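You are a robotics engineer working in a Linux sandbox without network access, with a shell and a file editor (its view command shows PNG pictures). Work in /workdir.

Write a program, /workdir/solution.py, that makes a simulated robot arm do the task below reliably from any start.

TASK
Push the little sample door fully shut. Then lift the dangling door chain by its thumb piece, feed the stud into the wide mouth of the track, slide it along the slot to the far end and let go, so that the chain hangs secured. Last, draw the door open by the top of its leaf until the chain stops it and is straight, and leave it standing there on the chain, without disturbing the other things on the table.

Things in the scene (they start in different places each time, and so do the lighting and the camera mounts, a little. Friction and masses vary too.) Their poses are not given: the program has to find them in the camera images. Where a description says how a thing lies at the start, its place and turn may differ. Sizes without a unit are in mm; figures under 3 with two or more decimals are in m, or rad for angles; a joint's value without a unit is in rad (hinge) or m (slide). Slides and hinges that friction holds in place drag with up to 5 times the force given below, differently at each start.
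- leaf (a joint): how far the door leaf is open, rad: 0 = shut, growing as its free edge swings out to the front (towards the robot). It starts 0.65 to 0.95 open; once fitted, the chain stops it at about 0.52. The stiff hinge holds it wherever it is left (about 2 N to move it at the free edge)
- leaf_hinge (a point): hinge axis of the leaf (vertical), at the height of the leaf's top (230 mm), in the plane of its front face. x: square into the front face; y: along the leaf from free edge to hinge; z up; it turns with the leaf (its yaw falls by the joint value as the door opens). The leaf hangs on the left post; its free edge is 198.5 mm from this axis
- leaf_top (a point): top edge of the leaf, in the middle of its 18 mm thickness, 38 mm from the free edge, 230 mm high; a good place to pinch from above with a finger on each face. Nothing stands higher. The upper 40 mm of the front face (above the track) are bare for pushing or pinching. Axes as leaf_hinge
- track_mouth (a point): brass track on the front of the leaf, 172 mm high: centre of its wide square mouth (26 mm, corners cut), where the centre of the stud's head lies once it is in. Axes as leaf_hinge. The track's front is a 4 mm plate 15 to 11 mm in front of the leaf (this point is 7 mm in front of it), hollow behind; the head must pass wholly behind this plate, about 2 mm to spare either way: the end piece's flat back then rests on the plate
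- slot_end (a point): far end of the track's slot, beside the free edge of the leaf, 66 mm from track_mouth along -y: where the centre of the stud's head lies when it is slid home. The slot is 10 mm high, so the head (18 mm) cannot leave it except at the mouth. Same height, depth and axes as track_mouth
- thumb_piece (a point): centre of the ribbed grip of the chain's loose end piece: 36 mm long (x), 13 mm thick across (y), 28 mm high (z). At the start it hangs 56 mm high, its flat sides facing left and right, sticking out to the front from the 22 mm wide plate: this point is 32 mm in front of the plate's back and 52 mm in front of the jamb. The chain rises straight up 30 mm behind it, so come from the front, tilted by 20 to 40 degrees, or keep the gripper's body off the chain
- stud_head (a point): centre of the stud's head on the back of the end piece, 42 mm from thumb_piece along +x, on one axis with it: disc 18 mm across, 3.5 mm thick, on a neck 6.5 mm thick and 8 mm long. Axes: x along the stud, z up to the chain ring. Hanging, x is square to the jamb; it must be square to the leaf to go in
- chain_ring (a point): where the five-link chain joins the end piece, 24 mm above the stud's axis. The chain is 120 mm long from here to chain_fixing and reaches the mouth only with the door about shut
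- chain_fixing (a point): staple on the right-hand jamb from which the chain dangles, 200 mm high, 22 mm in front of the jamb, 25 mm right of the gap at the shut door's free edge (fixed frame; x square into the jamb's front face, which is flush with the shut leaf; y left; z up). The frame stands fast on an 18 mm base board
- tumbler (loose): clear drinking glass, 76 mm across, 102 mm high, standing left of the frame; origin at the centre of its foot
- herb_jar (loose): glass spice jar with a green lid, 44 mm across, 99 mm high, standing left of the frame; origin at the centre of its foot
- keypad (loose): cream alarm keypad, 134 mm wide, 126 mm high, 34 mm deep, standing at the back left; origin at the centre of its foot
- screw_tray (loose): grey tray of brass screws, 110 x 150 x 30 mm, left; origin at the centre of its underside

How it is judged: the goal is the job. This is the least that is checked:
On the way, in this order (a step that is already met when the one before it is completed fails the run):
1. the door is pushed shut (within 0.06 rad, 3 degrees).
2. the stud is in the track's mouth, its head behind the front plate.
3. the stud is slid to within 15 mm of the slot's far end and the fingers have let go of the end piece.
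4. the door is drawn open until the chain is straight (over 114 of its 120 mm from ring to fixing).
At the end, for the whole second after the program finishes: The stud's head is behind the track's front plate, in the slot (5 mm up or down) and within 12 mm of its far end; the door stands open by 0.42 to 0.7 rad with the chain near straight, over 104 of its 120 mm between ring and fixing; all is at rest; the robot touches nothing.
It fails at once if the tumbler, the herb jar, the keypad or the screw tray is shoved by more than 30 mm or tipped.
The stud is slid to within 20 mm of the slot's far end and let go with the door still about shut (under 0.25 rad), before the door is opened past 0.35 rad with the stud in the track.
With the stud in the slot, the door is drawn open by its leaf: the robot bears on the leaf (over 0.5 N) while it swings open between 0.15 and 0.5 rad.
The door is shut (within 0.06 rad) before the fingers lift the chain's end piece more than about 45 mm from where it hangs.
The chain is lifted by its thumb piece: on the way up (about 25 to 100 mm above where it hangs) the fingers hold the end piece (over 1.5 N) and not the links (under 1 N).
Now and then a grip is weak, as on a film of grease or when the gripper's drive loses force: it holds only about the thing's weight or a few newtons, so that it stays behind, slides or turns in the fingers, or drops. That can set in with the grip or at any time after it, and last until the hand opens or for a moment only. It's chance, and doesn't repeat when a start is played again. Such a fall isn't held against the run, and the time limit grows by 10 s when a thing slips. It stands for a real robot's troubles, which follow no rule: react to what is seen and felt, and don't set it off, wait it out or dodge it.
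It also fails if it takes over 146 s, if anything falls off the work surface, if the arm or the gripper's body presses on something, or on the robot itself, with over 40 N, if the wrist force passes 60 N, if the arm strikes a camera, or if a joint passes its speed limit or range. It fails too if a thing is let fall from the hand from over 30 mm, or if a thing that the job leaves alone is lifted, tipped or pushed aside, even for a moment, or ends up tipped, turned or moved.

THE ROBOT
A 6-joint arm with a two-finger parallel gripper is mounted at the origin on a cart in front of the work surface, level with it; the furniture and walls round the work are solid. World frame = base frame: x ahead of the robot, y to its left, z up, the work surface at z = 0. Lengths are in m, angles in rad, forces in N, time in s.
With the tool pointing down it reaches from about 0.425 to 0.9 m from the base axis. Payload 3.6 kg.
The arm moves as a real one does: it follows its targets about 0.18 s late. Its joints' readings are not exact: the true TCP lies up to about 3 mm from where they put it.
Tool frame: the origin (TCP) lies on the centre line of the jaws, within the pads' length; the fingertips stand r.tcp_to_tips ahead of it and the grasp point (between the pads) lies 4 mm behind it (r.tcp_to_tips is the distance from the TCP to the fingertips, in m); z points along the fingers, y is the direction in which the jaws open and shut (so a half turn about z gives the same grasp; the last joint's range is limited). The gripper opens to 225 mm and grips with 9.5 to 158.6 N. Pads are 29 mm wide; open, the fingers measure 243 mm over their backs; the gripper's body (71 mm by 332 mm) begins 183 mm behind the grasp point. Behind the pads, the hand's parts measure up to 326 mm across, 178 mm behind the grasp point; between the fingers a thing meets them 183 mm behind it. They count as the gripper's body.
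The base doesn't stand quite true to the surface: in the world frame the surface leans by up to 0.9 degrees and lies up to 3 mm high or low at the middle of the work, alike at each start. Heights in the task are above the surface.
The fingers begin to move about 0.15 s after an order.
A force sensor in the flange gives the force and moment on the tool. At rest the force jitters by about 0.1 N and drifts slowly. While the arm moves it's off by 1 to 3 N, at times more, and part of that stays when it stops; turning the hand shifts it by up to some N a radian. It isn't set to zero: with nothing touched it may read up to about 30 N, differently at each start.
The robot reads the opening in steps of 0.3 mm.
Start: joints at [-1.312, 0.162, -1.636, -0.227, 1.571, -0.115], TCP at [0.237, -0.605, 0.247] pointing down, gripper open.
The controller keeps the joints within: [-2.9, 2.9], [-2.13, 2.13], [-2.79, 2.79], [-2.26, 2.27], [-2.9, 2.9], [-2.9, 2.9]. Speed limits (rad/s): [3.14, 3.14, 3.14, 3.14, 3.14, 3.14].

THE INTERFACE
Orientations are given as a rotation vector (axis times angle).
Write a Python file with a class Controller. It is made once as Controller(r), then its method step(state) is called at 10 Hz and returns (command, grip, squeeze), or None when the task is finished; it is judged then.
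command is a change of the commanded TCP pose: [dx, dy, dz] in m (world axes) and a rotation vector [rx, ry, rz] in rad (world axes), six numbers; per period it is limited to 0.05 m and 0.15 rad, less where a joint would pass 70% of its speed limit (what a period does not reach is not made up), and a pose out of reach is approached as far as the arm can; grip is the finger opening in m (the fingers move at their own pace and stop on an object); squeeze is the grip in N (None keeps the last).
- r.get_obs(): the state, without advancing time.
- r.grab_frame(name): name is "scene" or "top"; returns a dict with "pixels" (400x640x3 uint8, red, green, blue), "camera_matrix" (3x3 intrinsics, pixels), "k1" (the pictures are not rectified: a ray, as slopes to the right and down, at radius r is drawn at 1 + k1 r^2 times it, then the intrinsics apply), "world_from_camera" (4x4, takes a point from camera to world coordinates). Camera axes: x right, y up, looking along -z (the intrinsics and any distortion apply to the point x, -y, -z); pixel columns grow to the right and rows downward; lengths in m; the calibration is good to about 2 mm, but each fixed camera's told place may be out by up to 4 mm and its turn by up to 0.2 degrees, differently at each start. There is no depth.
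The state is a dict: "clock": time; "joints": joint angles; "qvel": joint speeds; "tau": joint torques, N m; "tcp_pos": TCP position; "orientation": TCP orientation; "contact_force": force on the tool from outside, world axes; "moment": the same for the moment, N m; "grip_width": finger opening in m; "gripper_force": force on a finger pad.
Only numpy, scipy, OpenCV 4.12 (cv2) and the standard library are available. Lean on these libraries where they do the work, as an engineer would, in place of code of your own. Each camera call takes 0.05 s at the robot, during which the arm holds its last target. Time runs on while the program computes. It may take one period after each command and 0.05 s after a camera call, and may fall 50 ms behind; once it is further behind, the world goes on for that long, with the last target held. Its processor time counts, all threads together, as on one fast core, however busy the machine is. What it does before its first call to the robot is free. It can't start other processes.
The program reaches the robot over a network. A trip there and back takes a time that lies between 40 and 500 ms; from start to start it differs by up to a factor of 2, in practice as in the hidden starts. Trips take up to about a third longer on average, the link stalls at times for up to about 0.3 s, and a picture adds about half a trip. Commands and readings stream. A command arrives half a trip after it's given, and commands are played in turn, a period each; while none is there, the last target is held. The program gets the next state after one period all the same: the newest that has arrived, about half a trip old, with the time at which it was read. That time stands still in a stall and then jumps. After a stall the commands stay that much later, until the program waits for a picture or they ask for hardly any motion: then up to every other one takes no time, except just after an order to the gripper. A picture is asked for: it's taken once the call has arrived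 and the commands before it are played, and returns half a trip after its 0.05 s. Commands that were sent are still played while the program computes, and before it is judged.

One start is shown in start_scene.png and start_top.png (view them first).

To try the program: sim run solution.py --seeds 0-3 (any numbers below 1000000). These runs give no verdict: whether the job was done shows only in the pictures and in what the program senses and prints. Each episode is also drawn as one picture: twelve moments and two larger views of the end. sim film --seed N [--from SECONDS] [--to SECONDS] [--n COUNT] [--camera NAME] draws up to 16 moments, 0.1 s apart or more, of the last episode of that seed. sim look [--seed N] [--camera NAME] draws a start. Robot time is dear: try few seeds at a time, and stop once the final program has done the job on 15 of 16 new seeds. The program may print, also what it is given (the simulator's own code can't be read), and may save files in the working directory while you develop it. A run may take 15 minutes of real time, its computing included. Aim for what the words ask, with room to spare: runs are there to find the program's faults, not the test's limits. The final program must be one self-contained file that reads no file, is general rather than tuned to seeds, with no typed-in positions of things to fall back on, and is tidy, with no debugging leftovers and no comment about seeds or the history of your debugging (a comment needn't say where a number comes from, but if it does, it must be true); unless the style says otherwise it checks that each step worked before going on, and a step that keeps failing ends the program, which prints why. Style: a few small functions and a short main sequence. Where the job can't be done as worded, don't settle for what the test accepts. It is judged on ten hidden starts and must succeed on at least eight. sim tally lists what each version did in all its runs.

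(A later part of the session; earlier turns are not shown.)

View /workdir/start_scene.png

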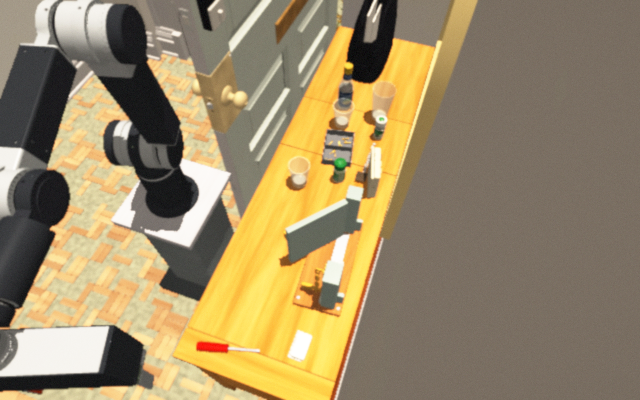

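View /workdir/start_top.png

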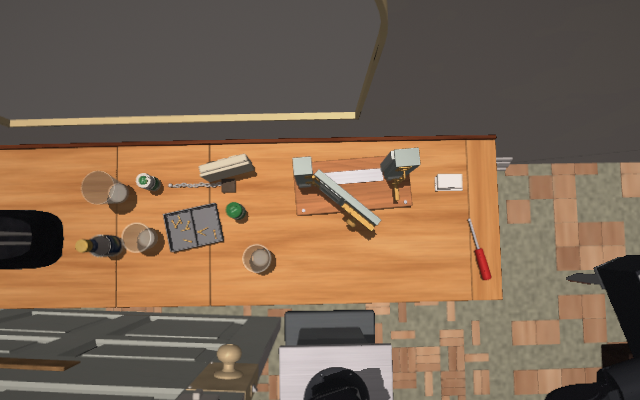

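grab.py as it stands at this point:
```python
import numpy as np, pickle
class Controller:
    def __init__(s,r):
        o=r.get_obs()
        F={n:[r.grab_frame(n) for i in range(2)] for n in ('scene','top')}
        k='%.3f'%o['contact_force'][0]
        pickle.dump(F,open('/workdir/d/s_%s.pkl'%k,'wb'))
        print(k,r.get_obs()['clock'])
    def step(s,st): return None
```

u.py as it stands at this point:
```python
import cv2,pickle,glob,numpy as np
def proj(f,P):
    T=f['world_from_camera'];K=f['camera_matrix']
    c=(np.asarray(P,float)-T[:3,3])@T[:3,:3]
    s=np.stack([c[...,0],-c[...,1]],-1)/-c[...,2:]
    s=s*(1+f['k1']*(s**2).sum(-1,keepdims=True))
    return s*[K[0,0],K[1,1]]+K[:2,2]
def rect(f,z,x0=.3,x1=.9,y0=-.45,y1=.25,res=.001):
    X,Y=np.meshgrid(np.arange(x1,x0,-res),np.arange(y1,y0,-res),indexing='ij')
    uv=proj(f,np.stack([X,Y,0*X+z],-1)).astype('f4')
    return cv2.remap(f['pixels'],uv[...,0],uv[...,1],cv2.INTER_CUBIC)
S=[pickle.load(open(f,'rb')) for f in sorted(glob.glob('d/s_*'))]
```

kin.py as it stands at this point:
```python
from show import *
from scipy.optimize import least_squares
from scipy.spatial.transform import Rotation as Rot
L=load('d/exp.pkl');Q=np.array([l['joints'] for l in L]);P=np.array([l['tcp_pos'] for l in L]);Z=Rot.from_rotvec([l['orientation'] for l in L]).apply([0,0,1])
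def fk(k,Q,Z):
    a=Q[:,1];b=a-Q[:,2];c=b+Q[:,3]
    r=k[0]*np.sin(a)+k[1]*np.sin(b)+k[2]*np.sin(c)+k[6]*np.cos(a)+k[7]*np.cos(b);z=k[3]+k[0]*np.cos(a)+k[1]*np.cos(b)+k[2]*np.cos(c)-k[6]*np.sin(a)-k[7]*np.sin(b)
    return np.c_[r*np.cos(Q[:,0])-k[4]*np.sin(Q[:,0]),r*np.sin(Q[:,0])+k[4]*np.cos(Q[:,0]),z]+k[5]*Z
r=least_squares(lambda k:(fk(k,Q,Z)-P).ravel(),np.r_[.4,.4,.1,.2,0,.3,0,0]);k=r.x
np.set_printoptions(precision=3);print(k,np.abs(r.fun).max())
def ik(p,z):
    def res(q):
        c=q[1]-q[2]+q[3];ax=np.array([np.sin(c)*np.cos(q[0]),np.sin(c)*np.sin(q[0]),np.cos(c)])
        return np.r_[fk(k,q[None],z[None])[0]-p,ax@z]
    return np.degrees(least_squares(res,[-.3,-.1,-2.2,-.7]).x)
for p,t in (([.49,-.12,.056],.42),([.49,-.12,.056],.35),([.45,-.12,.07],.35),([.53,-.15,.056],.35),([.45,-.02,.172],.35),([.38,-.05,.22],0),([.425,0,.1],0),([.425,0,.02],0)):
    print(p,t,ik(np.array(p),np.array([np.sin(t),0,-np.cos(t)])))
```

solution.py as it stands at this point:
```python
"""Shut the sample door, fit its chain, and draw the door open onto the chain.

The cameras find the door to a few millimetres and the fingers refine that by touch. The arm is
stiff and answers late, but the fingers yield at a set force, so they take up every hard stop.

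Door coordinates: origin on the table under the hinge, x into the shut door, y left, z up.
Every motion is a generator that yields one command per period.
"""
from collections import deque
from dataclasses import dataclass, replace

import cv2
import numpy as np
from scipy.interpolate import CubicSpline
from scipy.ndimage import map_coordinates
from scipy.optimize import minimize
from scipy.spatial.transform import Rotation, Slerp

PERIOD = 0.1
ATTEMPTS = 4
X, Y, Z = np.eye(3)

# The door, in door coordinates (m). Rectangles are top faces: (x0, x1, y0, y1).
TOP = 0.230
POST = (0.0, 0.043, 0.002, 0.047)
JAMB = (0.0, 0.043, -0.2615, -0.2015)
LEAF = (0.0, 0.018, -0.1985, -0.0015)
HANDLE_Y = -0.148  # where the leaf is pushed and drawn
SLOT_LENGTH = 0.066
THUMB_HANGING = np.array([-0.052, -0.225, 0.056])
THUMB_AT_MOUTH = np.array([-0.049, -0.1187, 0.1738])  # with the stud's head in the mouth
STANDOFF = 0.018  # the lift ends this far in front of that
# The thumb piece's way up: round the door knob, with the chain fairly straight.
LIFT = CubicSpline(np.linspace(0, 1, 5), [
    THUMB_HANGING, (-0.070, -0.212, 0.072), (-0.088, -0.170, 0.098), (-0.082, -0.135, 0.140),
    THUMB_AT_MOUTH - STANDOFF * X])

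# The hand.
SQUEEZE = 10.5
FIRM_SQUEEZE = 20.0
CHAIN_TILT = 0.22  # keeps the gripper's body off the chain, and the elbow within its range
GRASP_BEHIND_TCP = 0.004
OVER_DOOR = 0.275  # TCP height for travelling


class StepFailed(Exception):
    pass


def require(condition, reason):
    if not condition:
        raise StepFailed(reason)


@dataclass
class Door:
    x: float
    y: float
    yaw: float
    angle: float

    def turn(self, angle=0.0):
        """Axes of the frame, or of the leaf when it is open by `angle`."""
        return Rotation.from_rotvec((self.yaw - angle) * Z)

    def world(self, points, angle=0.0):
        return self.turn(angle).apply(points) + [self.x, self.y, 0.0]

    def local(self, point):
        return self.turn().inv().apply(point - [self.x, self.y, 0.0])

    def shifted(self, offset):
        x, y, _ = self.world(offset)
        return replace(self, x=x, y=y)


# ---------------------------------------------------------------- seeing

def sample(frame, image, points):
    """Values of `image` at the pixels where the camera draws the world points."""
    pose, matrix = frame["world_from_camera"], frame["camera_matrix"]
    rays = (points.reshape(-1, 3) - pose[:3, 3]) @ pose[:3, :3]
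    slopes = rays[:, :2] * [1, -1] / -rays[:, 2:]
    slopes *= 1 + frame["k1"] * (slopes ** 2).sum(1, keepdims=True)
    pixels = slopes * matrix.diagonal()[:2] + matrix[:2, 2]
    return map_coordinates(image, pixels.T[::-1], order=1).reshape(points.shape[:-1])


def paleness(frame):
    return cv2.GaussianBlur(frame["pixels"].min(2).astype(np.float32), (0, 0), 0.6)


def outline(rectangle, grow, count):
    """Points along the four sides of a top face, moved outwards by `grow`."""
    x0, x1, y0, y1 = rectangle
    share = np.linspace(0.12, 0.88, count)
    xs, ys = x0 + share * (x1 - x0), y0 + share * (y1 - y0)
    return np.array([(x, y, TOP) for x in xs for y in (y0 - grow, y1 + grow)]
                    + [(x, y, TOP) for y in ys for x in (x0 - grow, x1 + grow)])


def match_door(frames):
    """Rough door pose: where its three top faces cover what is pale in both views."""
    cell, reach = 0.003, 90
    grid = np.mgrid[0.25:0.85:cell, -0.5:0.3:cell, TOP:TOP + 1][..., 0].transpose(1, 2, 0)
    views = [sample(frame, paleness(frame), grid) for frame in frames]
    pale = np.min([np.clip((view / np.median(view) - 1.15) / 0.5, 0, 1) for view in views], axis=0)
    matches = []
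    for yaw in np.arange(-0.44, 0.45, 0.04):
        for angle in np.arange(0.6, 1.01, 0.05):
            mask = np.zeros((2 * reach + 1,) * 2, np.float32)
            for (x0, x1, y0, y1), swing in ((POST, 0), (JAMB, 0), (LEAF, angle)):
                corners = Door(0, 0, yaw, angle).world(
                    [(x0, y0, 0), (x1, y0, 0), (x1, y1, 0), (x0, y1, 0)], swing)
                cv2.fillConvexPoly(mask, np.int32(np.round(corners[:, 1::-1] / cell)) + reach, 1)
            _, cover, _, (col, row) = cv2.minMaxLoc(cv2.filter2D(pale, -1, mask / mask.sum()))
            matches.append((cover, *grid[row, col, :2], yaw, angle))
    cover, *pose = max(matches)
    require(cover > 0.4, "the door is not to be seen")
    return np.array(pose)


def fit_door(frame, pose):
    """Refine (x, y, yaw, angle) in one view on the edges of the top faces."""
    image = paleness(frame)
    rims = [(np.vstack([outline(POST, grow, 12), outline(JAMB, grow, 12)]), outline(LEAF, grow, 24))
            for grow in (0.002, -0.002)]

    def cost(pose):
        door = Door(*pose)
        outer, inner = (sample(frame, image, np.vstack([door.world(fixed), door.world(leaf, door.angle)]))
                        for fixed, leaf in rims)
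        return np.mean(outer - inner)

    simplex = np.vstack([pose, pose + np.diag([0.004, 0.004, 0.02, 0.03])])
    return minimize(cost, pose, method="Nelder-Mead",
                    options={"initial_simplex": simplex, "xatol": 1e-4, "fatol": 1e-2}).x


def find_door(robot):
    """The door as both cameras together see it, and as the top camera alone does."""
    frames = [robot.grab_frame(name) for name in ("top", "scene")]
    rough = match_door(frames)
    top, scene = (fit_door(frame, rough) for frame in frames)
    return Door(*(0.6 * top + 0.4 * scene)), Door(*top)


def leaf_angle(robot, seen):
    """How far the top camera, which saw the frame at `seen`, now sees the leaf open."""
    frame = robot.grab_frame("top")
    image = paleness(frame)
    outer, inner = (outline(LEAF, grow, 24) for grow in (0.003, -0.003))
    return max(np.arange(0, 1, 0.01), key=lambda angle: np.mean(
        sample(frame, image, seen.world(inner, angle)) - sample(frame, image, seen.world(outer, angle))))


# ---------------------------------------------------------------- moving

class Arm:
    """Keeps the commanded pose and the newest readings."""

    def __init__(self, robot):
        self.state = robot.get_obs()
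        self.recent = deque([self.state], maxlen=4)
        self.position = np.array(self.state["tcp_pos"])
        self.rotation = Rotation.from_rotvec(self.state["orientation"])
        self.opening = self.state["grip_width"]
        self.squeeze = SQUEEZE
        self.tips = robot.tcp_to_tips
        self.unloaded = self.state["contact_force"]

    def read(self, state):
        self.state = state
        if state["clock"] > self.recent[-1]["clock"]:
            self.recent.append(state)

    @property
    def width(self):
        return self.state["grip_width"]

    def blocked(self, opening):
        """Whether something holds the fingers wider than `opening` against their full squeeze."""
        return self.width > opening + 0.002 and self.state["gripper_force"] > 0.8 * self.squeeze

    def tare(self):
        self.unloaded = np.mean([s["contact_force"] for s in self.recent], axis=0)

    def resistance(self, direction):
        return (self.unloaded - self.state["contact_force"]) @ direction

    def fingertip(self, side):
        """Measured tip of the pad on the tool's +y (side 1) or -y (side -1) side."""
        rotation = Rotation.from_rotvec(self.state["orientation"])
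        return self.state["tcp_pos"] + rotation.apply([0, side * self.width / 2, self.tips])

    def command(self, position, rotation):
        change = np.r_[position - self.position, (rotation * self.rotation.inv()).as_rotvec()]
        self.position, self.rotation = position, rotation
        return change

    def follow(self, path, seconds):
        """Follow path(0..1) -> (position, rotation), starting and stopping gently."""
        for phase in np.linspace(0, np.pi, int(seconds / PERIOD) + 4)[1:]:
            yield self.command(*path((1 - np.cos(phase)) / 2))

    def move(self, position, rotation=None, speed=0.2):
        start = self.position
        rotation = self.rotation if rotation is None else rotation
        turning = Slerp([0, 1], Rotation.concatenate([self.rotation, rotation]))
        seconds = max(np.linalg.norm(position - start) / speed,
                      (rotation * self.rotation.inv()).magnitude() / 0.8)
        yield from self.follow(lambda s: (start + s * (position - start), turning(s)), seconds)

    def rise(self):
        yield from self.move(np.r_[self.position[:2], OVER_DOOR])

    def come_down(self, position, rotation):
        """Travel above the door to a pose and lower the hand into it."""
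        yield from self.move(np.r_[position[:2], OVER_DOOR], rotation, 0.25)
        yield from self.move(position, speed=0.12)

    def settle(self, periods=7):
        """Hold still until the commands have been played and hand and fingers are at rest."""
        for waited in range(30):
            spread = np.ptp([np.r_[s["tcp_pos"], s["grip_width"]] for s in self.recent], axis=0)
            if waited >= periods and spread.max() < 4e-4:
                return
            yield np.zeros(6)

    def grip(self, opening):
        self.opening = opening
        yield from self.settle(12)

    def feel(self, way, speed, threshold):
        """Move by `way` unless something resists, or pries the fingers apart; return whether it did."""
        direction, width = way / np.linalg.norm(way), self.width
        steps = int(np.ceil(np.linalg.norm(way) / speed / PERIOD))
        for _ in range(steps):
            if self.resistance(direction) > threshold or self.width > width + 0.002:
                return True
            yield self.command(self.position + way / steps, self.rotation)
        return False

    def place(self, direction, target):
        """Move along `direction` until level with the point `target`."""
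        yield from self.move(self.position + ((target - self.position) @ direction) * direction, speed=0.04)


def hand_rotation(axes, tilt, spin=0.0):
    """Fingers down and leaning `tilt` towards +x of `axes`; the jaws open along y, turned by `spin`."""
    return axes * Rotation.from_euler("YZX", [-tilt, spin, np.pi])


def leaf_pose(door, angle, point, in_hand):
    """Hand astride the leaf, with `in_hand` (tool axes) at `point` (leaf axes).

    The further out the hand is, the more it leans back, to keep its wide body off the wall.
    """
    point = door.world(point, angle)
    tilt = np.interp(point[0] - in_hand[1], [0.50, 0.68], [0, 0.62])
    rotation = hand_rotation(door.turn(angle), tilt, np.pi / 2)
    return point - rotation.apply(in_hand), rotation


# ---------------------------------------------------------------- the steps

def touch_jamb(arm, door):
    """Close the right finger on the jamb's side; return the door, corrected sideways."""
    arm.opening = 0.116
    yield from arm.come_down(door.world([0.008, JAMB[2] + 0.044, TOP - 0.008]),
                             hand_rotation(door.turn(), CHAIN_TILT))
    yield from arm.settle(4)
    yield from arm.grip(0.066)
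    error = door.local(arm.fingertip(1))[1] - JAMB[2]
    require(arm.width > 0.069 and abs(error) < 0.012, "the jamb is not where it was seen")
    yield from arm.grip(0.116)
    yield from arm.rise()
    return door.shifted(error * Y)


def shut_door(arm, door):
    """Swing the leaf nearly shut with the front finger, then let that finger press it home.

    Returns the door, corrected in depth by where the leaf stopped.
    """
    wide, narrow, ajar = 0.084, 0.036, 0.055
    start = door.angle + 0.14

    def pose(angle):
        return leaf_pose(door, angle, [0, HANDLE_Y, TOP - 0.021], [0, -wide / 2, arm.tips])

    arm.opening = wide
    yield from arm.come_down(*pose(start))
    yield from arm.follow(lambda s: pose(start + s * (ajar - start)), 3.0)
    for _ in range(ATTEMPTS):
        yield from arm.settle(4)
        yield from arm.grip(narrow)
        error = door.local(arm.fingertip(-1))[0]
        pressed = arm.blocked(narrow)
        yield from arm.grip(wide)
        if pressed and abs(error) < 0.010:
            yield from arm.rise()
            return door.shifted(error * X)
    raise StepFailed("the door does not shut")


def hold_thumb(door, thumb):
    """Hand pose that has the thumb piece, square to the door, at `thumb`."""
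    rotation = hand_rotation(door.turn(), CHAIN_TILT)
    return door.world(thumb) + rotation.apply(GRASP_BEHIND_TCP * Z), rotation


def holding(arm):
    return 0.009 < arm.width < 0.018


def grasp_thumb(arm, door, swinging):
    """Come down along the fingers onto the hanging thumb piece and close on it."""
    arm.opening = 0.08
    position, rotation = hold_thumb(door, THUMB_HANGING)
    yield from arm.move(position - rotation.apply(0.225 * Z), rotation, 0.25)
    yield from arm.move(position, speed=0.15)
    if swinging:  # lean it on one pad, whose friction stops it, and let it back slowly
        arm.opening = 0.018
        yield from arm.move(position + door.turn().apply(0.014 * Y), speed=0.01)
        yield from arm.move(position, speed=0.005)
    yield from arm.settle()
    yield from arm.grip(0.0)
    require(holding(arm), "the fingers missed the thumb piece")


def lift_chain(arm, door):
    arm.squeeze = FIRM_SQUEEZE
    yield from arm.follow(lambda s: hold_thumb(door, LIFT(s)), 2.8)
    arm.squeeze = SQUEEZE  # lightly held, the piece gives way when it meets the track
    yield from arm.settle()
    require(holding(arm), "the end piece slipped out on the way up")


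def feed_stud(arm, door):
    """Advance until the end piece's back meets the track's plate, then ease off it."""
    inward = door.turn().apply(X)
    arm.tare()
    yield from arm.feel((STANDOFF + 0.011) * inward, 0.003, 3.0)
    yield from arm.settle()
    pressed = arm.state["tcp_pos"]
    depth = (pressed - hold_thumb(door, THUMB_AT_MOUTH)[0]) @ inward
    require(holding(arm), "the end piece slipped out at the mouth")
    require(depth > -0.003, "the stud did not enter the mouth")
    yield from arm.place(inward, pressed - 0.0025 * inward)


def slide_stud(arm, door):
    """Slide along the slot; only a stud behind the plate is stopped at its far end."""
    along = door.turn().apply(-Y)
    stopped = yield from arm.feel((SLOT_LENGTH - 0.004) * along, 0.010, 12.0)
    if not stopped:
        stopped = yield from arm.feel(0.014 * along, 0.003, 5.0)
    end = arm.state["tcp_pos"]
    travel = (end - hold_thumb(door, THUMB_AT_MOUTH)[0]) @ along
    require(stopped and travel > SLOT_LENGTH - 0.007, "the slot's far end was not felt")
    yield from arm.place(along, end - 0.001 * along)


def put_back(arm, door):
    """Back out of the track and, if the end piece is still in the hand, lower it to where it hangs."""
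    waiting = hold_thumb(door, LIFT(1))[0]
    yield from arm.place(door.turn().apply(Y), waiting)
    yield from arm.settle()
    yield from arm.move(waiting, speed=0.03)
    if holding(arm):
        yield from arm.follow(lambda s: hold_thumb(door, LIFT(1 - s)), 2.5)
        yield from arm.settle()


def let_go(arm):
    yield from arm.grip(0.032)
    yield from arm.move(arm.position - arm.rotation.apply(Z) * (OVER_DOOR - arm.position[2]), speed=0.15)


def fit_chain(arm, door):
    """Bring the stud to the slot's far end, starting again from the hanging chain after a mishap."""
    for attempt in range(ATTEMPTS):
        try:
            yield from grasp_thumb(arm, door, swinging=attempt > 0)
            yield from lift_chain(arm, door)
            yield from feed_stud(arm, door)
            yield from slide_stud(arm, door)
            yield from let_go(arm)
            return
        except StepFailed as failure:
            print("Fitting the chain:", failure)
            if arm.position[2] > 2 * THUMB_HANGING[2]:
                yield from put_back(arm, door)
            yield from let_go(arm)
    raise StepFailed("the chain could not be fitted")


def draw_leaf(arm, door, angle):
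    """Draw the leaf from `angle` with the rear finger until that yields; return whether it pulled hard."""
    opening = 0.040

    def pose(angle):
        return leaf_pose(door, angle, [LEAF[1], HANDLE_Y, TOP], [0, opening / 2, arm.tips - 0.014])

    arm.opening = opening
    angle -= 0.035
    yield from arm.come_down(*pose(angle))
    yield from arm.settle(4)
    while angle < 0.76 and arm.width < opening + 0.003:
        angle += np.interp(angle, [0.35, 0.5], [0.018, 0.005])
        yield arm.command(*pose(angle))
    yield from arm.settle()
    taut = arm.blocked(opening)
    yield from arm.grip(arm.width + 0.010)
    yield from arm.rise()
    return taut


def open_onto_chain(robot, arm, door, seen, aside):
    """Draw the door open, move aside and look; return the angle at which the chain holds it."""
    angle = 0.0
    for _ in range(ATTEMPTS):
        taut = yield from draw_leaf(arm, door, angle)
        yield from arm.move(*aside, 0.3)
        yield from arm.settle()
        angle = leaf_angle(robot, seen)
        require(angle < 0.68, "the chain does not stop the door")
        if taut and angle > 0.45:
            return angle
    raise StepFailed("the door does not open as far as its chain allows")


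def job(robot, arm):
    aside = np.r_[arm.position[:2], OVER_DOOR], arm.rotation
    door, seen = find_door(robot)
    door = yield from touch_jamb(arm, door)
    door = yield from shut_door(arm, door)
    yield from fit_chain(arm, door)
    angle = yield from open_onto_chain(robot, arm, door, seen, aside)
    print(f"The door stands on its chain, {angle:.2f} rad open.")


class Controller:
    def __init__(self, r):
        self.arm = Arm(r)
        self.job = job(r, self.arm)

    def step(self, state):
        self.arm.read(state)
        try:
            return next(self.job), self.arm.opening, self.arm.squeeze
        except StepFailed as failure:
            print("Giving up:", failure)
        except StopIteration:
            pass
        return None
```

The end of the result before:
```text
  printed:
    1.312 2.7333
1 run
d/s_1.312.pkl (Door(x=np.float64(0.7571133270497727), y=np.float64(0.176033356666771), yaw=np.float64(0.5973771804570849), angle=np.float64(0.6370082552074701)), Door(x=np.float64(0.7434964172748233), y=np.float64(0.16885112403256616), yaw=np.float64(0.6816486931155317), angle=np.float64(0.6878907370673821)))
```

```bash
cd /workdir; sed -i 's/range(2)/range(1)/' grab.py; sim run grab.py --seeds 200-229 | tail -1; python3 - <<'E'
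from u import *
S.sort(key=lambda F:-np.median(rect(F['top'][0],.23,res=.004)[:30].min(-1)))
S2=[pickle.load(open('d/s_1.312.pkl','rb'))]+S[:5]
R=[np.vstack([rect(F[c][0],.23,.25,.85,-.5,.3,.0025) for c in('top','scene')]) for F in S2]
A=np.hstack(R);B=np.dstack([A.min(-1)]*3)
cv2.imwrite('a.png',np.vstack([A,B])[...,::-1])
E
```

View /workdir/a.png

```text
30 run
```

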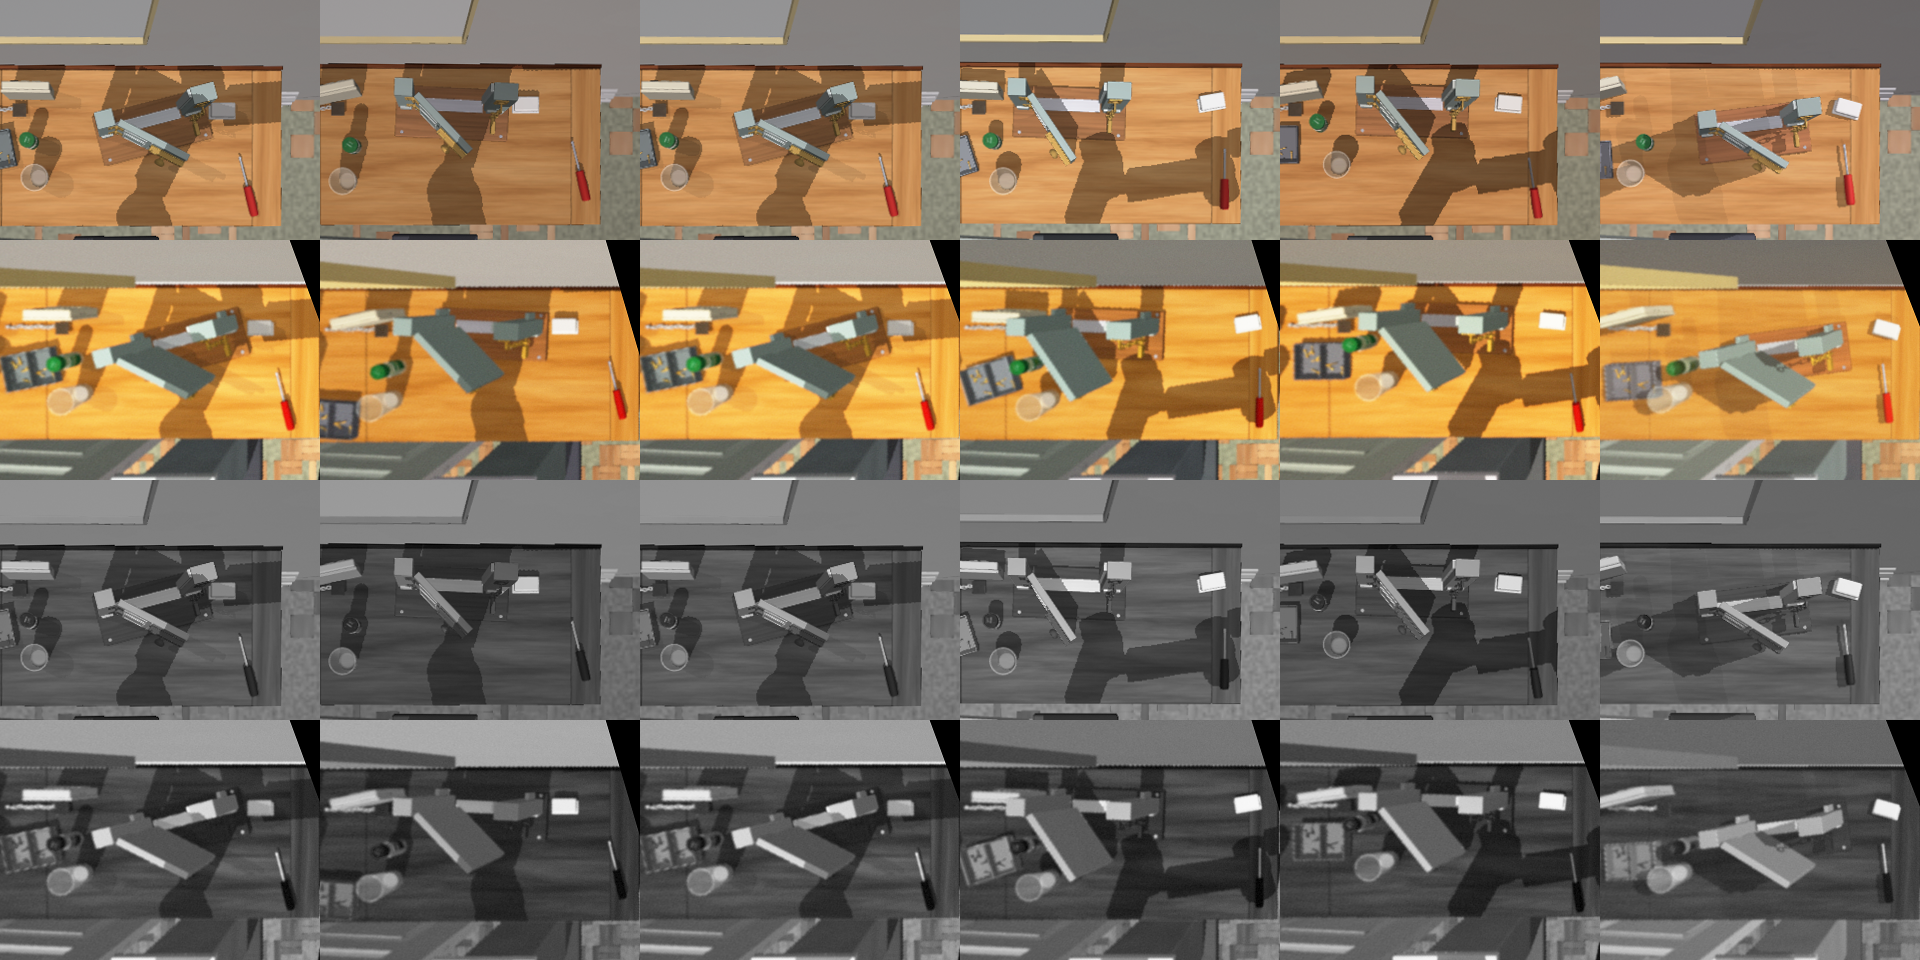

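```bash
cd /workdir; cp solution.py old.py; python3 - <<'E'
s=open('solution.py').read()
def rep(a,b):
    global s
    assert a in s,a
    s=s.replace(a,b)
rep('''    return cv2.GaussianBlur(frame["pixels"].min(2).astype(np.float32), (0, 0), 0.6)
''','''    """High where the picture is light and grey; a step in it is much the same in light and in shadow."""
    pixels = cv2.GaussianBlur(frame["pixels"].astype(np.float32), (0, 0), 0.6) + 8
    return np.log(pixels.min(2)) + pixels.min(2) / pixels.max(2)


def contrast(frame, image, inner, outer):
    """How clearly the inner points are paler than the outer ones, from -1 to 1."""
    return np.mean(np.tanh(sample(frame, image, inner) - sample(frame, image, outer)))
''')
rep("where its three top faces cover what is pale in both views.","where its three top faces stand out from their surroundings in both views.")
rep('''    views = [sample(frame, paleness(frame), grid) for frame in frames]
    pale = np.min([np.clip((view / np.median(view) - 1.15) / 0.5, 0, 1) for view in views], axis=0)
''','''    pale = np.min([sample(frame, paleness(frame), grid) for frame in frames], axis=0)
''')
rep('''            _, cover, _, (col, row) = cv2.minMaxLoc(cv2.filter2D(pale, -1, mask / mask.sum()))
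            matches.append((cover, *grid[row, col, :2], yaw, angle))
    cover, *pose = max(matches)
    require(cover > 0.4, "the door is not to be seen")
    return np.array(pose)
''','''            rim = cv2.dilate(mask, np.ones((7, 7))) - mask
            scores = cv2.filter2D(pale, -1, mask / mask.sum() - rim / rim.sum())
            _, score, _, (col, row) = cv2.minMaxLoc(scores)
            matches.append((score, *grid[row, col, :2], yaw, angle))
    return np.array(max(matches)[1:])
''')
rep("[::-1], order=1)",'[::-1], order=1, mode="nearest")')
rep("for grow in (0.002, -0.002)]","for grow in (-0.002, 0.002)]")
rep('''        outer, inner = (sample(frame, image, np.vstack([door.world(fixed), door.world(leaf, door.angle)]))
                        for fixed, leaf in rims)
        return np.mean(outer - inner)
''','''        inner, outer = (np.vstack([door.world(fixed), door.world(leaf, door.angle)]) for fixed, leaf in rims)
        return -contrast(frame, image, inner, outer)
''')
rep('"fatol": 1e-2','"fatol": 1e-4')
rep('''    return Door(*(0.6''','''    require(np.all(np.abs(top - scene) < [0.02, 0.02, 0.05, 0.08]), "the cameras disagree about the door")
    return Door(*(0.6''')
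rep('''    outer, inner = (outline(LEAF, grow, 24) for grow in (0.003, -0.003))
    return max(np.arange(0, 1, 0.01), key=lambda angle: np.mean(
        sample(frame, image, seen.world(inner, angle)) - sample(frame, image, seen.world(outer, angle))))
''','''    inner, outer = (outline(LEAF, grow, 24) for grow in (-0.003, 0.003))
    return max(np.arange(0, 1, 0.01),
               key=lambda angle: contrast(frame, image, seen.world(inner, angle), seen.world(outer, angle)))
''')
open('solution.py','w').write(s)
E
cat > ev.py <<'E'
from u import *
import solution as s, old,time
np.set_printoptions(precision=3,suppress=True,linewidth=200)
class R:
    def __init__(o,F):o.F=F
    def grab_frame(o,n):return o.F[n][0]
D=[]
for F in S:
    fs=[F['top'][0],F['scene'][0]];t=time.time();r=s.match_door(fs);a,b=(s.fit_door(f,r) for f in fs);t=time.time()-t
    oa,ob=(old.fit_door(f,r) for f in fs);d=s.Door(*a)
    im=s.paleness(fs[0]);c=[s.contrast(fs[0],im,*(d.world(s.outline(s.LEAF,g,24),x) for g in(-.003,.003))) for x in np.arange(0,1,.01)];c=np.array(c)
    print(a,np.round((a-r)*1e3),np.round((b-a)*1e3),'old',np.round((oa-a)*1e3),np.round((ob-oa)*1e3),'ang %.2f %.2f/%.2f'%(s.leaf_angle(R(F),d)-a[3],c.max(),c[np.abs(np.arange(0,1,.01)-a[3])>.08].max()),'%.1f'%t);D.append(np.r_[b-a,ob-oa])
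print(np.mean(D,0)*1e3,np.std(D,0)*1e3)
E
python3 ev.py
```

```text
[0.529 0.11  0.176 0.684] [ -0.   1. -24. -16.] [ 5. -1.  4.  4.] old [-0. -0.  1. -0.] [ 5. -0.  4.  1.] ang -0.00 0.72/0.24 0.8
[ 0.57  -0.031 -0.088  0.733] [  2.  -2.  -8. -17.] [-5.  3.  2. -4.] old [-0.  0.  1.  2.] [-4.  3.  2. -4.] ang -0.00 0.71/0.23 0.8
[ 0.583 -0.037  0.101  0.852] [ -0.  -2. -19.   2.] [ 4. -1. -1.  6.] old [ 0. -0.  1.  1.] [ 4. -0. -4. -0.] ang -0.00 0.72/0.22 0.8
[ 0.619 -0.06  -0.015  0.686] [ -0.  -1. -15. -14.] [-2.  0.  4.  2.] old [ 0. -0.  1.  1.] [-2.  1.  3. -0.] ang 0.00 0.73/0.22 0.8
[ 0.543 -0.125 -0.11   0.936] [ -4.   0.  10. -14.] [ 0. -0.  0. -5.] old [0. 0. 1. 1.] [ 1. -1.  2. -3.] ang -0.01 0.68/0.19 0.8
[ 0.612 -0.055  0.085  0.733] [ -1.   1.   5. -17.] [1. 1. 4. 5.] old [-0. -0.  1.  1.] [1. 1. 3. 2.] ang -0.00 0.68/0.20 0.8
[ 0.523 -0.064  0.174  0.724] [ 0. -2. 14. 24.] [-4. -1.  6.  6.] old [-0. -0.  2.  1.] [-3. -1.  3.  2.] ang -0.00 0.54/0.22 0.8
[0.527 0.032 0.236 0.685] [ -2.   1.  -4. -15.] [ 2. -2.  3.  0.] old [-0.  0.  1. -1.] [ 2. -2.  3. -2.] ang 0.00 0.63/0.17 0.8
[ 0.606 -0.038 -0.095  0.911] [  2.   0. -15.  11.] [ 1. -3.  7.  4.] old [-0. -0.  1.  1.] [ 1. -2.  8.  4.] ang -0.00 0.70/0.22 0.8
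[ 0.619  0.081 -0.054  0.816] [ -3.   2. -14. -34.] [5. 0. 7. 3.] old [ 0.  0.  1. -2.] [6. 0. 3. 2.] ang 0.00 0.75/0.20 0.8
[ 0.599  0.089 -0.034  0.851] [1. 1. 6. 1.] [-2. -4.  6.  3.] old [-0.  0.  1. -2.] [-2. -4.  3.  3.] ang -0.00 0.71/0.20 0.7
[ 0.542 -0.116 -0.005  0.75 ] [-2.  3. -5. -0.] [ 0. -5.  5. -4.] old [-0. -0.  3.  3.] [ 2. -6. -1. -5.] ang 0.00 0.60/0.18 0.7
[0.535 0.005 0.12  0.684] [  0.   1.  -0. -16.] [-2. -3.  8.  7.] old [-0. -0.  2.  0.] [-1. -3.  6.  4.] ang 0.01 0.52/0.13 0.7
[ 0.543 -0.095 -0.079  0.755] [-1. -0.  1.  5.] [-0. -2.  1. -2.] old [-0. -0.  1.  1.] [-0. -2.  2. -1.] ang 0.00 0.67/0.18 0.7
[0.513 0.027 0.17  0.663] [  5.  -1. -30.  13.] [-8.  2.  9.  3.] old [-0.  0.  2. -2.] [-8.  2.  6. -1.] ang -0.00 0.59/0.15 0.7
[ 0.587 -0.044 -0.087  0.773] [ 1. -3. -7. 23.] [ 1.  2. -1. -2.] old [ 0. -0.  0.  1.] [ 0.  2.  1. -0.] ang -0.00 0.68/0.19 0.7
[0.578 0.056 0.228 0.909] [  1.  -2. -12.   9.] [2. 2. 3. 9.] old [ 0.  0.  1. -1.] [2. 2. 2. 6.] ang 0.00 0.67/0.13 0.7
[ 0.566  0.048 -0.119  0.687] [ -2.  -1.   1. -13.] [-2.  5.  4. -4.] old [ 0. -0.  1. -1.] [-1.  5.  4. -1.] ang 0.00 0.68/0.18 0.7
[ 0.524 -0.032  0.143  0.722] [  4.  -3. -17.  22.] [-3. -1.  0. -6.] old [-0. -0.  1.  0.] [-3. -1. -1. -9.] ang -0.00 0.49/0.17 0.8
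[ 0.618  0.064 -0.032  0.867] [-4. -0.  8. 17.] [ 6. -6.  4. -4.] old [-0.  0.  1. -1.] [ 7. -7.  0. -2.] ang 0.00 0.71/0.28 0.8
[ 0.615  0.032 -0.042  0.758] [ 2. -2. -2.  8.] [0. 4. 6. 5.] old [-0.  0.  2.  1.] [0. 4. 4. 2.] ang 0.00 0.72/0.37 0.7
[0.563 0.031 0.126 0.924] [ 1. -0.  6. 24.] [-4. -2.  7.  1.] old [-0.  0.  1. -2.] [-4. -2.  6.  3.] ang -0.00 0.59/0.26 0.7
[ 0.537 -0.067  0.204  0.654] [ -4.   7. -36. -46.] [ 9. -5.  7.  6.] old [-0. -0.  2. -2.] [ 9. -5.  5.  3.] ang -0.00 0.54/0.21 0.7
[ 0.523 -0.064  0.196  0.891] [-0. -2. -4. -9.] [-4.  5.  0.  2.] old [-0. -0.  1. -1.] [-3.  5. -2.  1.] ang -0.00 0.49/0.25 0.7
[ 0.522 -0.05   0.241  0.819] [-4.  3.  1. 19.] [ 5. -5.  3. -0.] old [-0. -0.  0. -1.] [ 5. -5.  1. -2.] ang 0.00 0.51/0.15 0.8
[0.54  0.01  0.252 0.735] [  2.  -0. -28. -15.] [ 2.  4. 12.  6.] old [-1. -0.  3. -0.] [2. 4. 7. 2.] ang 0.01 0.59/0.16 0.7
[0.555 0.064 0.211 0.819] [-1. -3. 11. 19.] [ 3.  2. -1.  4.] old [ 0. -0.  1. -2.] [ 3.  3. -2.  3.] ang 0.00 0.70/0.29 0.8
[ 0.532 -0.136  0.062  0.703] [  3.   1. -18.   3.] [ 1. -2.  3. -1.] old [-0. -0.  1. -0.] [ 1. -2.  3.  1.] ang -0.00 0.64/0.17 0.8
[ 0.611  0.053 -0.117  0.814] [ 1. -2.  3. 14.] [-6.  4.  0.  0.] old [-0.  0.  0.  0.] [-6.  4.  1.  4.] ang 0.01 0.74/0.31 0.8
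[0.584 0.165 0.178 0.801] [  4.  -1. -22.   1.] [-1. -3.  4.  3.] old [-0.  0.  2. -1.] [-1. -2.  3.  2.] ang -0.00 0.71/0.28 0.8
[ 0.607 -0.012 -0.004  0.774] [ -6.   2.  -4. -26.] [ 6. -4.  2.  9.] old [ 0.  0. -0. -0.] [ 6. -4.  1.  5.] ang -0.00 0.67/0.25 0.8
[ 0.538 -0.1    0.     0.841] [-0. -2.  0. -9.] [-2.  2.  2. -3.] old [ 0. -0.  2.  1.] [-1.  2.  0. -3.] ang -0.00 0.59/0.17 0.8
[ 0.612  0.135 -0.035  0.943] [-1. -1.  5. -7.] [-2.  3.  6.  3.] old [ 0.  0. -0.  1.] [-2.  3.  3.  1.] ang -0.00 0.62/0.18 0.8
[ 0.555  0.11  -0.016  0.665] [  2.   1. -16.  15.] [ 1. -1.  5. -0.] old [-0. -0. -0. -2.] [ 1. -1.  8.  3.] ang -0.00 0.70/0.29 0.8
[ 0.625 -0.026 -0.033  0.894] [ 0. -0.  7. -6.] [-3.  0. -1. -3.] old [-0. -0.  1.  0.] [-3.  0. -1. -3.] ang -0.00 0.73/0.24 0.8
[ 0.594  0.044 -0.035  0.759] [-1.  1.  5.  9.] [ 4. -4. -1. -7.] old [ 0.  0.  1. -1.] [ 4. -4. -0. -5.] ang 0.00 0.71/0.23 0.8
[0.6   0.051 0.018 0.689] [ -1.  -1. -22. -11.] [ 4. -2.  6.  8.] old [ 0. -0.  1.  0.] [ 4. -1.  4.  3.] ang 0.00 0.67/0.19 0.8
[ 0.587 -0.027 -0.023  0.848] [-2. -1. 17. -2.] [1. 3. 4. 0.] old [ 0. -0. -0. -1.] [1. 3. 4. 1.] ang 0.00 0.67/0.19 0.8
[ 0.579 -0.074  0.101  0.877] [  2.  -0. -19. -23.] [ 0.  1.  2. -5.] old [-0.  0.  1. -1.] [ 0.  1.  1. -5.] ang 0.00 0.64/0.22 0.7
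[ 0.518 -0.074  0.114  0.897] [ 1. -9. -6. 47.] [-2. 10.  3. -1.] old [ 0.  0.  0. -2.] [-2. 10.  3.  0.] ang 0.00 0.56/0.23 0.8
[ 0.612  0.068 -0.048  0.776] [  2.   1.  -8. -24.] [-3.  2. 11. -4.] old [-1.  1.  4. -6.] [-1.  2.  3. -0.] ang 0.00 0.62/0.25 0.8
[0.57  0.08  0.161 0.833] [ -1.   1.   1. -17.] [2. 3. 3. 6.] old [-0.  0.  1. -1.] [2. 3. 2. 4.] ang -0.00 0.71/0.25 0.8
[ 0.578 -0.07   0.094  0.711] [-2.  1. 14. 11.] [ 2. -5.  1. -4.] old [-0. -0.  1. -1.] [ 3. -5. -2. -6.] ang -0.00 0.70/0.17 0.8
[ 0.372 -0.131  3.761  1.047  0.539  0.017  2.352  0.195] [3.507 3.396 3.137 4.411 3.506 3.392 2.654 3.232]
```

```bash
cd /workdir; cat > k2.py <<'E'
exec(open('kin.py').read().split('for p,t in')[0])
import solution as s
from u import S
class R:
    def __init__(o,F):o.F=F
    def grab_frame(o,n):return o.F[n][0]
D=[s.find_door(R(F))[0] for F in S]+[s.Door(.543,.14,-.11,.95),s.Door(.52,.16,.1,.95)]
for t in (.22,.15):
    s.CHAIN_TILT=t;o=[]
    for d in D:
        o.append(min(ik(p,r.apply([0,0,1]))[2] for p,r in (s.hold_thumb(d,s.LIFT(u)) for u in np.linspace(0,1,7))))
    print(t,np.sort(o[:-2])[:6],o[-2:])
E
python3 k2.py
```

```text
[0.429 0.345 0.241 0.28  0.075 0.38  0.    0.   ] 1.603071564382219e-10
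0.22 [-153.081 -152.896 -150.665 -149.416 -147.792 -147.579] [np.float64(-158.47902506395837), np.float64(-155.481415478534)]
0.15 [-147.921 -147.715 -145.864 -145.114 -142.937 -142.448] [np.float64(-153.06166610808035), np.float64(-150.34783393088526)]
```

```bash
cd /workdir; sed -i 's/^CHAIN_TILT = 0.22/CHAIN_TILT = 0.17/' solution.py; sim run solution.py --seeds 106 | grep -v printed;  sim run solution.py --seeds 300-307 | grep -v -e printed; sim run solution.py --seeds 308-315 | grep -v -e printed
```

```text
seed 106: ran (70.27 s, 0.89 s of it while the program computed)
  peaks (forces smoothed over 0.04 s; joint_speed as a share of its limit): {'wrist_N': 28.04, 'joint_speed': 0.32}
    The door stands on its chain, 0.58 rad open.
seed 106 drawn, picture: /workdir/pics/film_82_106.png
1 run
seed 300: ran (67.45 s, 0.82 s of it while the program computed)
  peaks (forces smoothed over 0.04 s; joint_speed as a share of its limit): {'wrist_N': 29.9, 'joint_speed': 0.31}
    The door stands on its chain, 0.57 rad open.
seed 301: ran (66.64 s, 0.82 s of it while the program computed)
  peaks (forces smoothed over 0.04 s; joint_speed as a share of its limit): {'wrist_N': 28.72, 'joint_speed': 0.3}
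    The door stands on its chain, 0.58 rad open.
seed 302: ran (68.23 s, 0.83 s of it while the program computed)
  peaks (forces smoothed over 0.04 s; joint_speed as a share of its limit): {'wrist_N': 33.69, 'joint_speed': 0.33}
    The door stands on its chain, 0.57 rad open.
seed 303: ran (66.73 s, 0.77 s of it while the program computed)
  peaks (forces smoothed over 0.04 s; joint_speed as a share of its limit): {'wrist_N': 29.22, 'joint_speed': 0.31}
    The door stands on its chain, 0.57 rad open.
seed 304: ran (67.52 s, 0.82 s of it while the program computed)
  peaks (forces smoothed over 0.04 s; joint_speed as a share of its limit): {'wrist_N': 31.7, 'joint_speed': 0.31}
    The door stands on its chain, 0.57 rad open.
seed 305: ran (68.96 s, 0.8 s of it while the program computed)
  peaks (forces smoothed over 0.04 s; joint_speed as a share of its limit): {'wrist_N': 29.68, 'joint_speed': 0.32}
    The door stands on its chain, 0.58 rad open.
seed 306: ran (69.18 s, 0.86 s of it while the program computed)
  peaks (forces smoothed over 0.04 s; joint_speed as a share of its limit): {'wrist_N': 26.39, 'joint_speed': 0.33}
    The door stands on its chain, 0.57 rad open.
seed 307: ran (72.01 s, 0.82 s of it while the program computed)
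  peaks (forces smoothed over 0.04 s; joint_speed as a share of its limit): {'wrist_N': 29.67, 'joint_speed': 0.32}
    The door stands on its chain, 0.56 rad open.
seed 300 drawn, picture: /workdir/pics/film_90_300.png
seed 301 drawn, picture: /workdir/pics/film_90_301.png
seed 302 drawn, picture: /workdir/pics/film_90_302.png
seed 303 drawn, picture: /workdir/pics/film_90_303.png
seed 304 drawn, picture: /workdir/pics/film_90_304.png
seed 305 drawn, picture: /workdir/pics/film_90_305.png
seed 306 drawn, picture: /workdir/pics/film_90_306.png
seed 307 drawn, picture: /workdir/pics/film_90_307.png
8 run
seed 308: ran (67.57 s, 0.83 s of it while the program computed)
  peaks (forces smoothed over 0.04 s; joint_speed as a share of its limit): {'wrist_N': 25.65, 'joint_speed': 0.33}
    The door stands on its chain, 0.57 rad open.
seed 309: ran (66.42 s, 0.83 s of it while the program computed)
  peaks (forces smoothed over 0.04 s; joint_speed as a share of its limit): {'wrist_N': 35.04, 'joint_speed': 0.31}
    The door stands on its chain, 0.57 rad open.
seed 310: ran (72.18 s, 0.84 s of it while the program computed)
  peaks (forces smoothed over 0.04 s; joint_speed as a share of its limit): {'wrist_N': 28.35, 'joint_speed': 0.31}
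    The door stands on its chain, 0.58 rad open.
seed 311: ran (70.26 s, 0.81 s of it while the program computed)
  peaks (forces smoothed over 0.04 s; joint_speed as a share of its limit): {'wrist_N': 30.07, 'joint_speed': 0.33}
    The door stands on its chain, 0.58 rad open.
seed 312: ran (68.68 s, 0.79 s of it while the program computed)
  peaks (forces smoothed over 0.04 s; joint_speed as a share of its limit): {'wrist_N': 32.53, 'joint_speed': 0.32}
    The door stands on its chain, 0.57 rad open.
seed 313: ran (71.52 s, 0.86 s of it while the program computed)
  peaks (forces smoothed over 0.04 s; joint_speed as a share of its limit): {'wrist_N': 30.43, 'joint_speed': 0.32}
    The door stands on its chain, 0.58 rad open.
seed 314: ran (66.76 s, 0.81 s of it while the program computed)
  peaks (forces smoothed over 0.04 s; joint_speed as a share of its limit): {'wrist_N': 24.9, 'joint_speed': 0.31}
    The door stands on its chain, 0.57 rad open.
seed 315: ran (68.98 s, 0.82 s of it while the program computed)
  peaks (forces smoothed over 0.04 s; joint_speed as a share of its limit): {'wrist_N': 31.29, 'joint_speed': 0.32}
    The door stands on its chain, 0.57 rad open.
seed 308 drawn, picture: /workdir/pics/film_98_308.png
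seed 309 drawn, picture: /workdir/pics/film_98_309.png
seed 310 drawn, picture: /workdir/pics/film_98_310.png
seed 311 drawn, picture: /workdir/pics/film_98_311.png
seed 312 drawn, picture: /workdir/pics/film_98_312.png
seed 313 drawn, picture: /workdir/pics/film_98_313.png
seed 314 drawn, picture: /workdir/pics/film_98_314.png
seed 315 drawn, picture: /workdir/pics/film_98_315.png
8 run
```

```bash
cd /workdir; python3 - <<'E'
import cv2,glob,numpy as np
I=[cv2.resize(cv2.imread(glob.glob('pics/film_9*_%d.png'%s)[0])[830:990,190:470],None,fx=1.8,fy=1.8,interpolation=cv2.INTER_CUBIC) for s in range(300,316)]
cv2.imwrite('a.png',np.vstack([np.hstack(I[i:i+4]) for i in range(0,16,4)]))
E
sim tally | tail -20; grep -n "print\|open(" solution.py; rm -f dev*.py old.py exp.py head.py tail*.py
```

View /workdir/a.png

```text
versions 1-6: 17 runs
version 7, dev2.py: 4 runs, on seeds 0-3; peak wrist force 29 N, highest fall 0 mm, largest shift of a thing to be left alone 0 mm
version 8, dev2.py: 2 runs, on seeds 4-5; peak wrist force 29 N, highest fall 56 mm, largest shift of a thing to be left alone 0 mm
version 9, dev.py: 4 runs, on seeds 0-3; peak wrist force 34 N, highest fall 1 mm, largest shift of a thing to be left alone 0 mm
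version 10, dev2.py: 4 runs, on seeds 4-7; peak wrist force 32 N, highest fall 55 mm, largest shift of a thing to be left alone 0 mm
version 11, dev.py: 8 runs, on seeds 8-15; peak wrist force 34 N, highest fall 1 mm, largest shift of a thing to be left alone 0 mm
version 12, devA.py: 1 runs, on seeds 16; peak wrist force 31 N, highest fall 0 mm, largest shift of a thing to be left alone 0 mm
version 13, devB.py: 1 runs, on seeds 17; peak wrist force 26 N, highest fall 0 mm, largest shift of a thing to be left alone 0 mm
version 14, devC.py: 1 runs, on seeds 18; peak wrist force 32 N, highest fall 0 mm, largest shift of a thing to be left alone 0 mm
version 15, devD.py: 1 runs, on seeds 19; peak wrist force 29 N, highest fall 1 mm, largest shift of a thing to be left alone 0 mm
version 16, solution.py: 8 runs, on seeds 100-107; peak wrist force 34 N, highest fall 1 mm, largest shift of a thing to be left alone 0 mm
version 17, grab.py: 30 runs, on seeds 200-229; peak wrist force 0 N, highest fall 0 mm, largest shift of a thing to be left alone 0 mm
version 18, solution.py as it stands: 17 runs, on seeds 106,300-315; peak wrist force 35 N, highest fall 1 mm, largest shift of a thing to be left alone 0 mm
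398:            print("Fitting the chain:", failure)
447:    print(f"The door stands on its chain, {angle:.2f} rad open.")
460:            print("Giving up:", failure)
```

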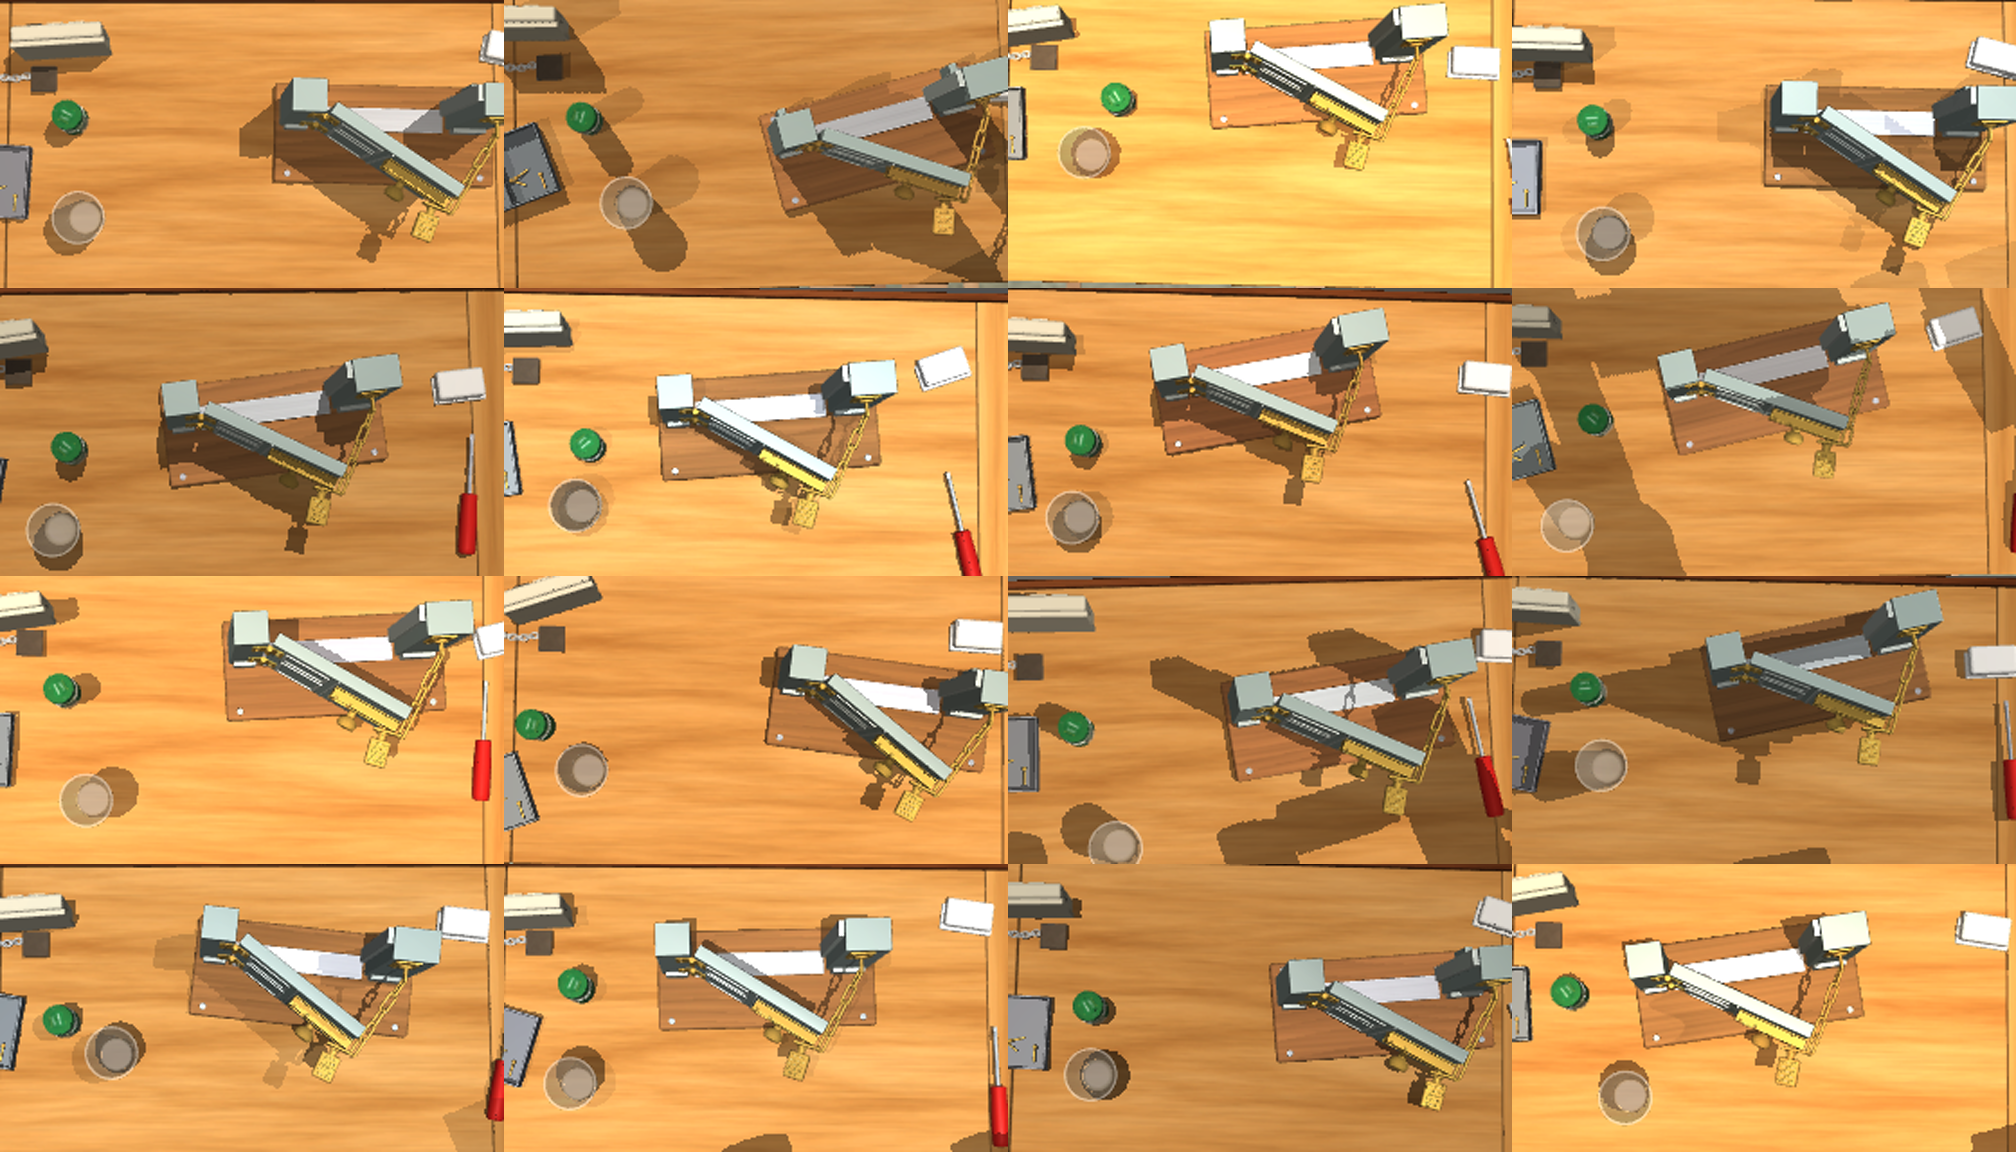

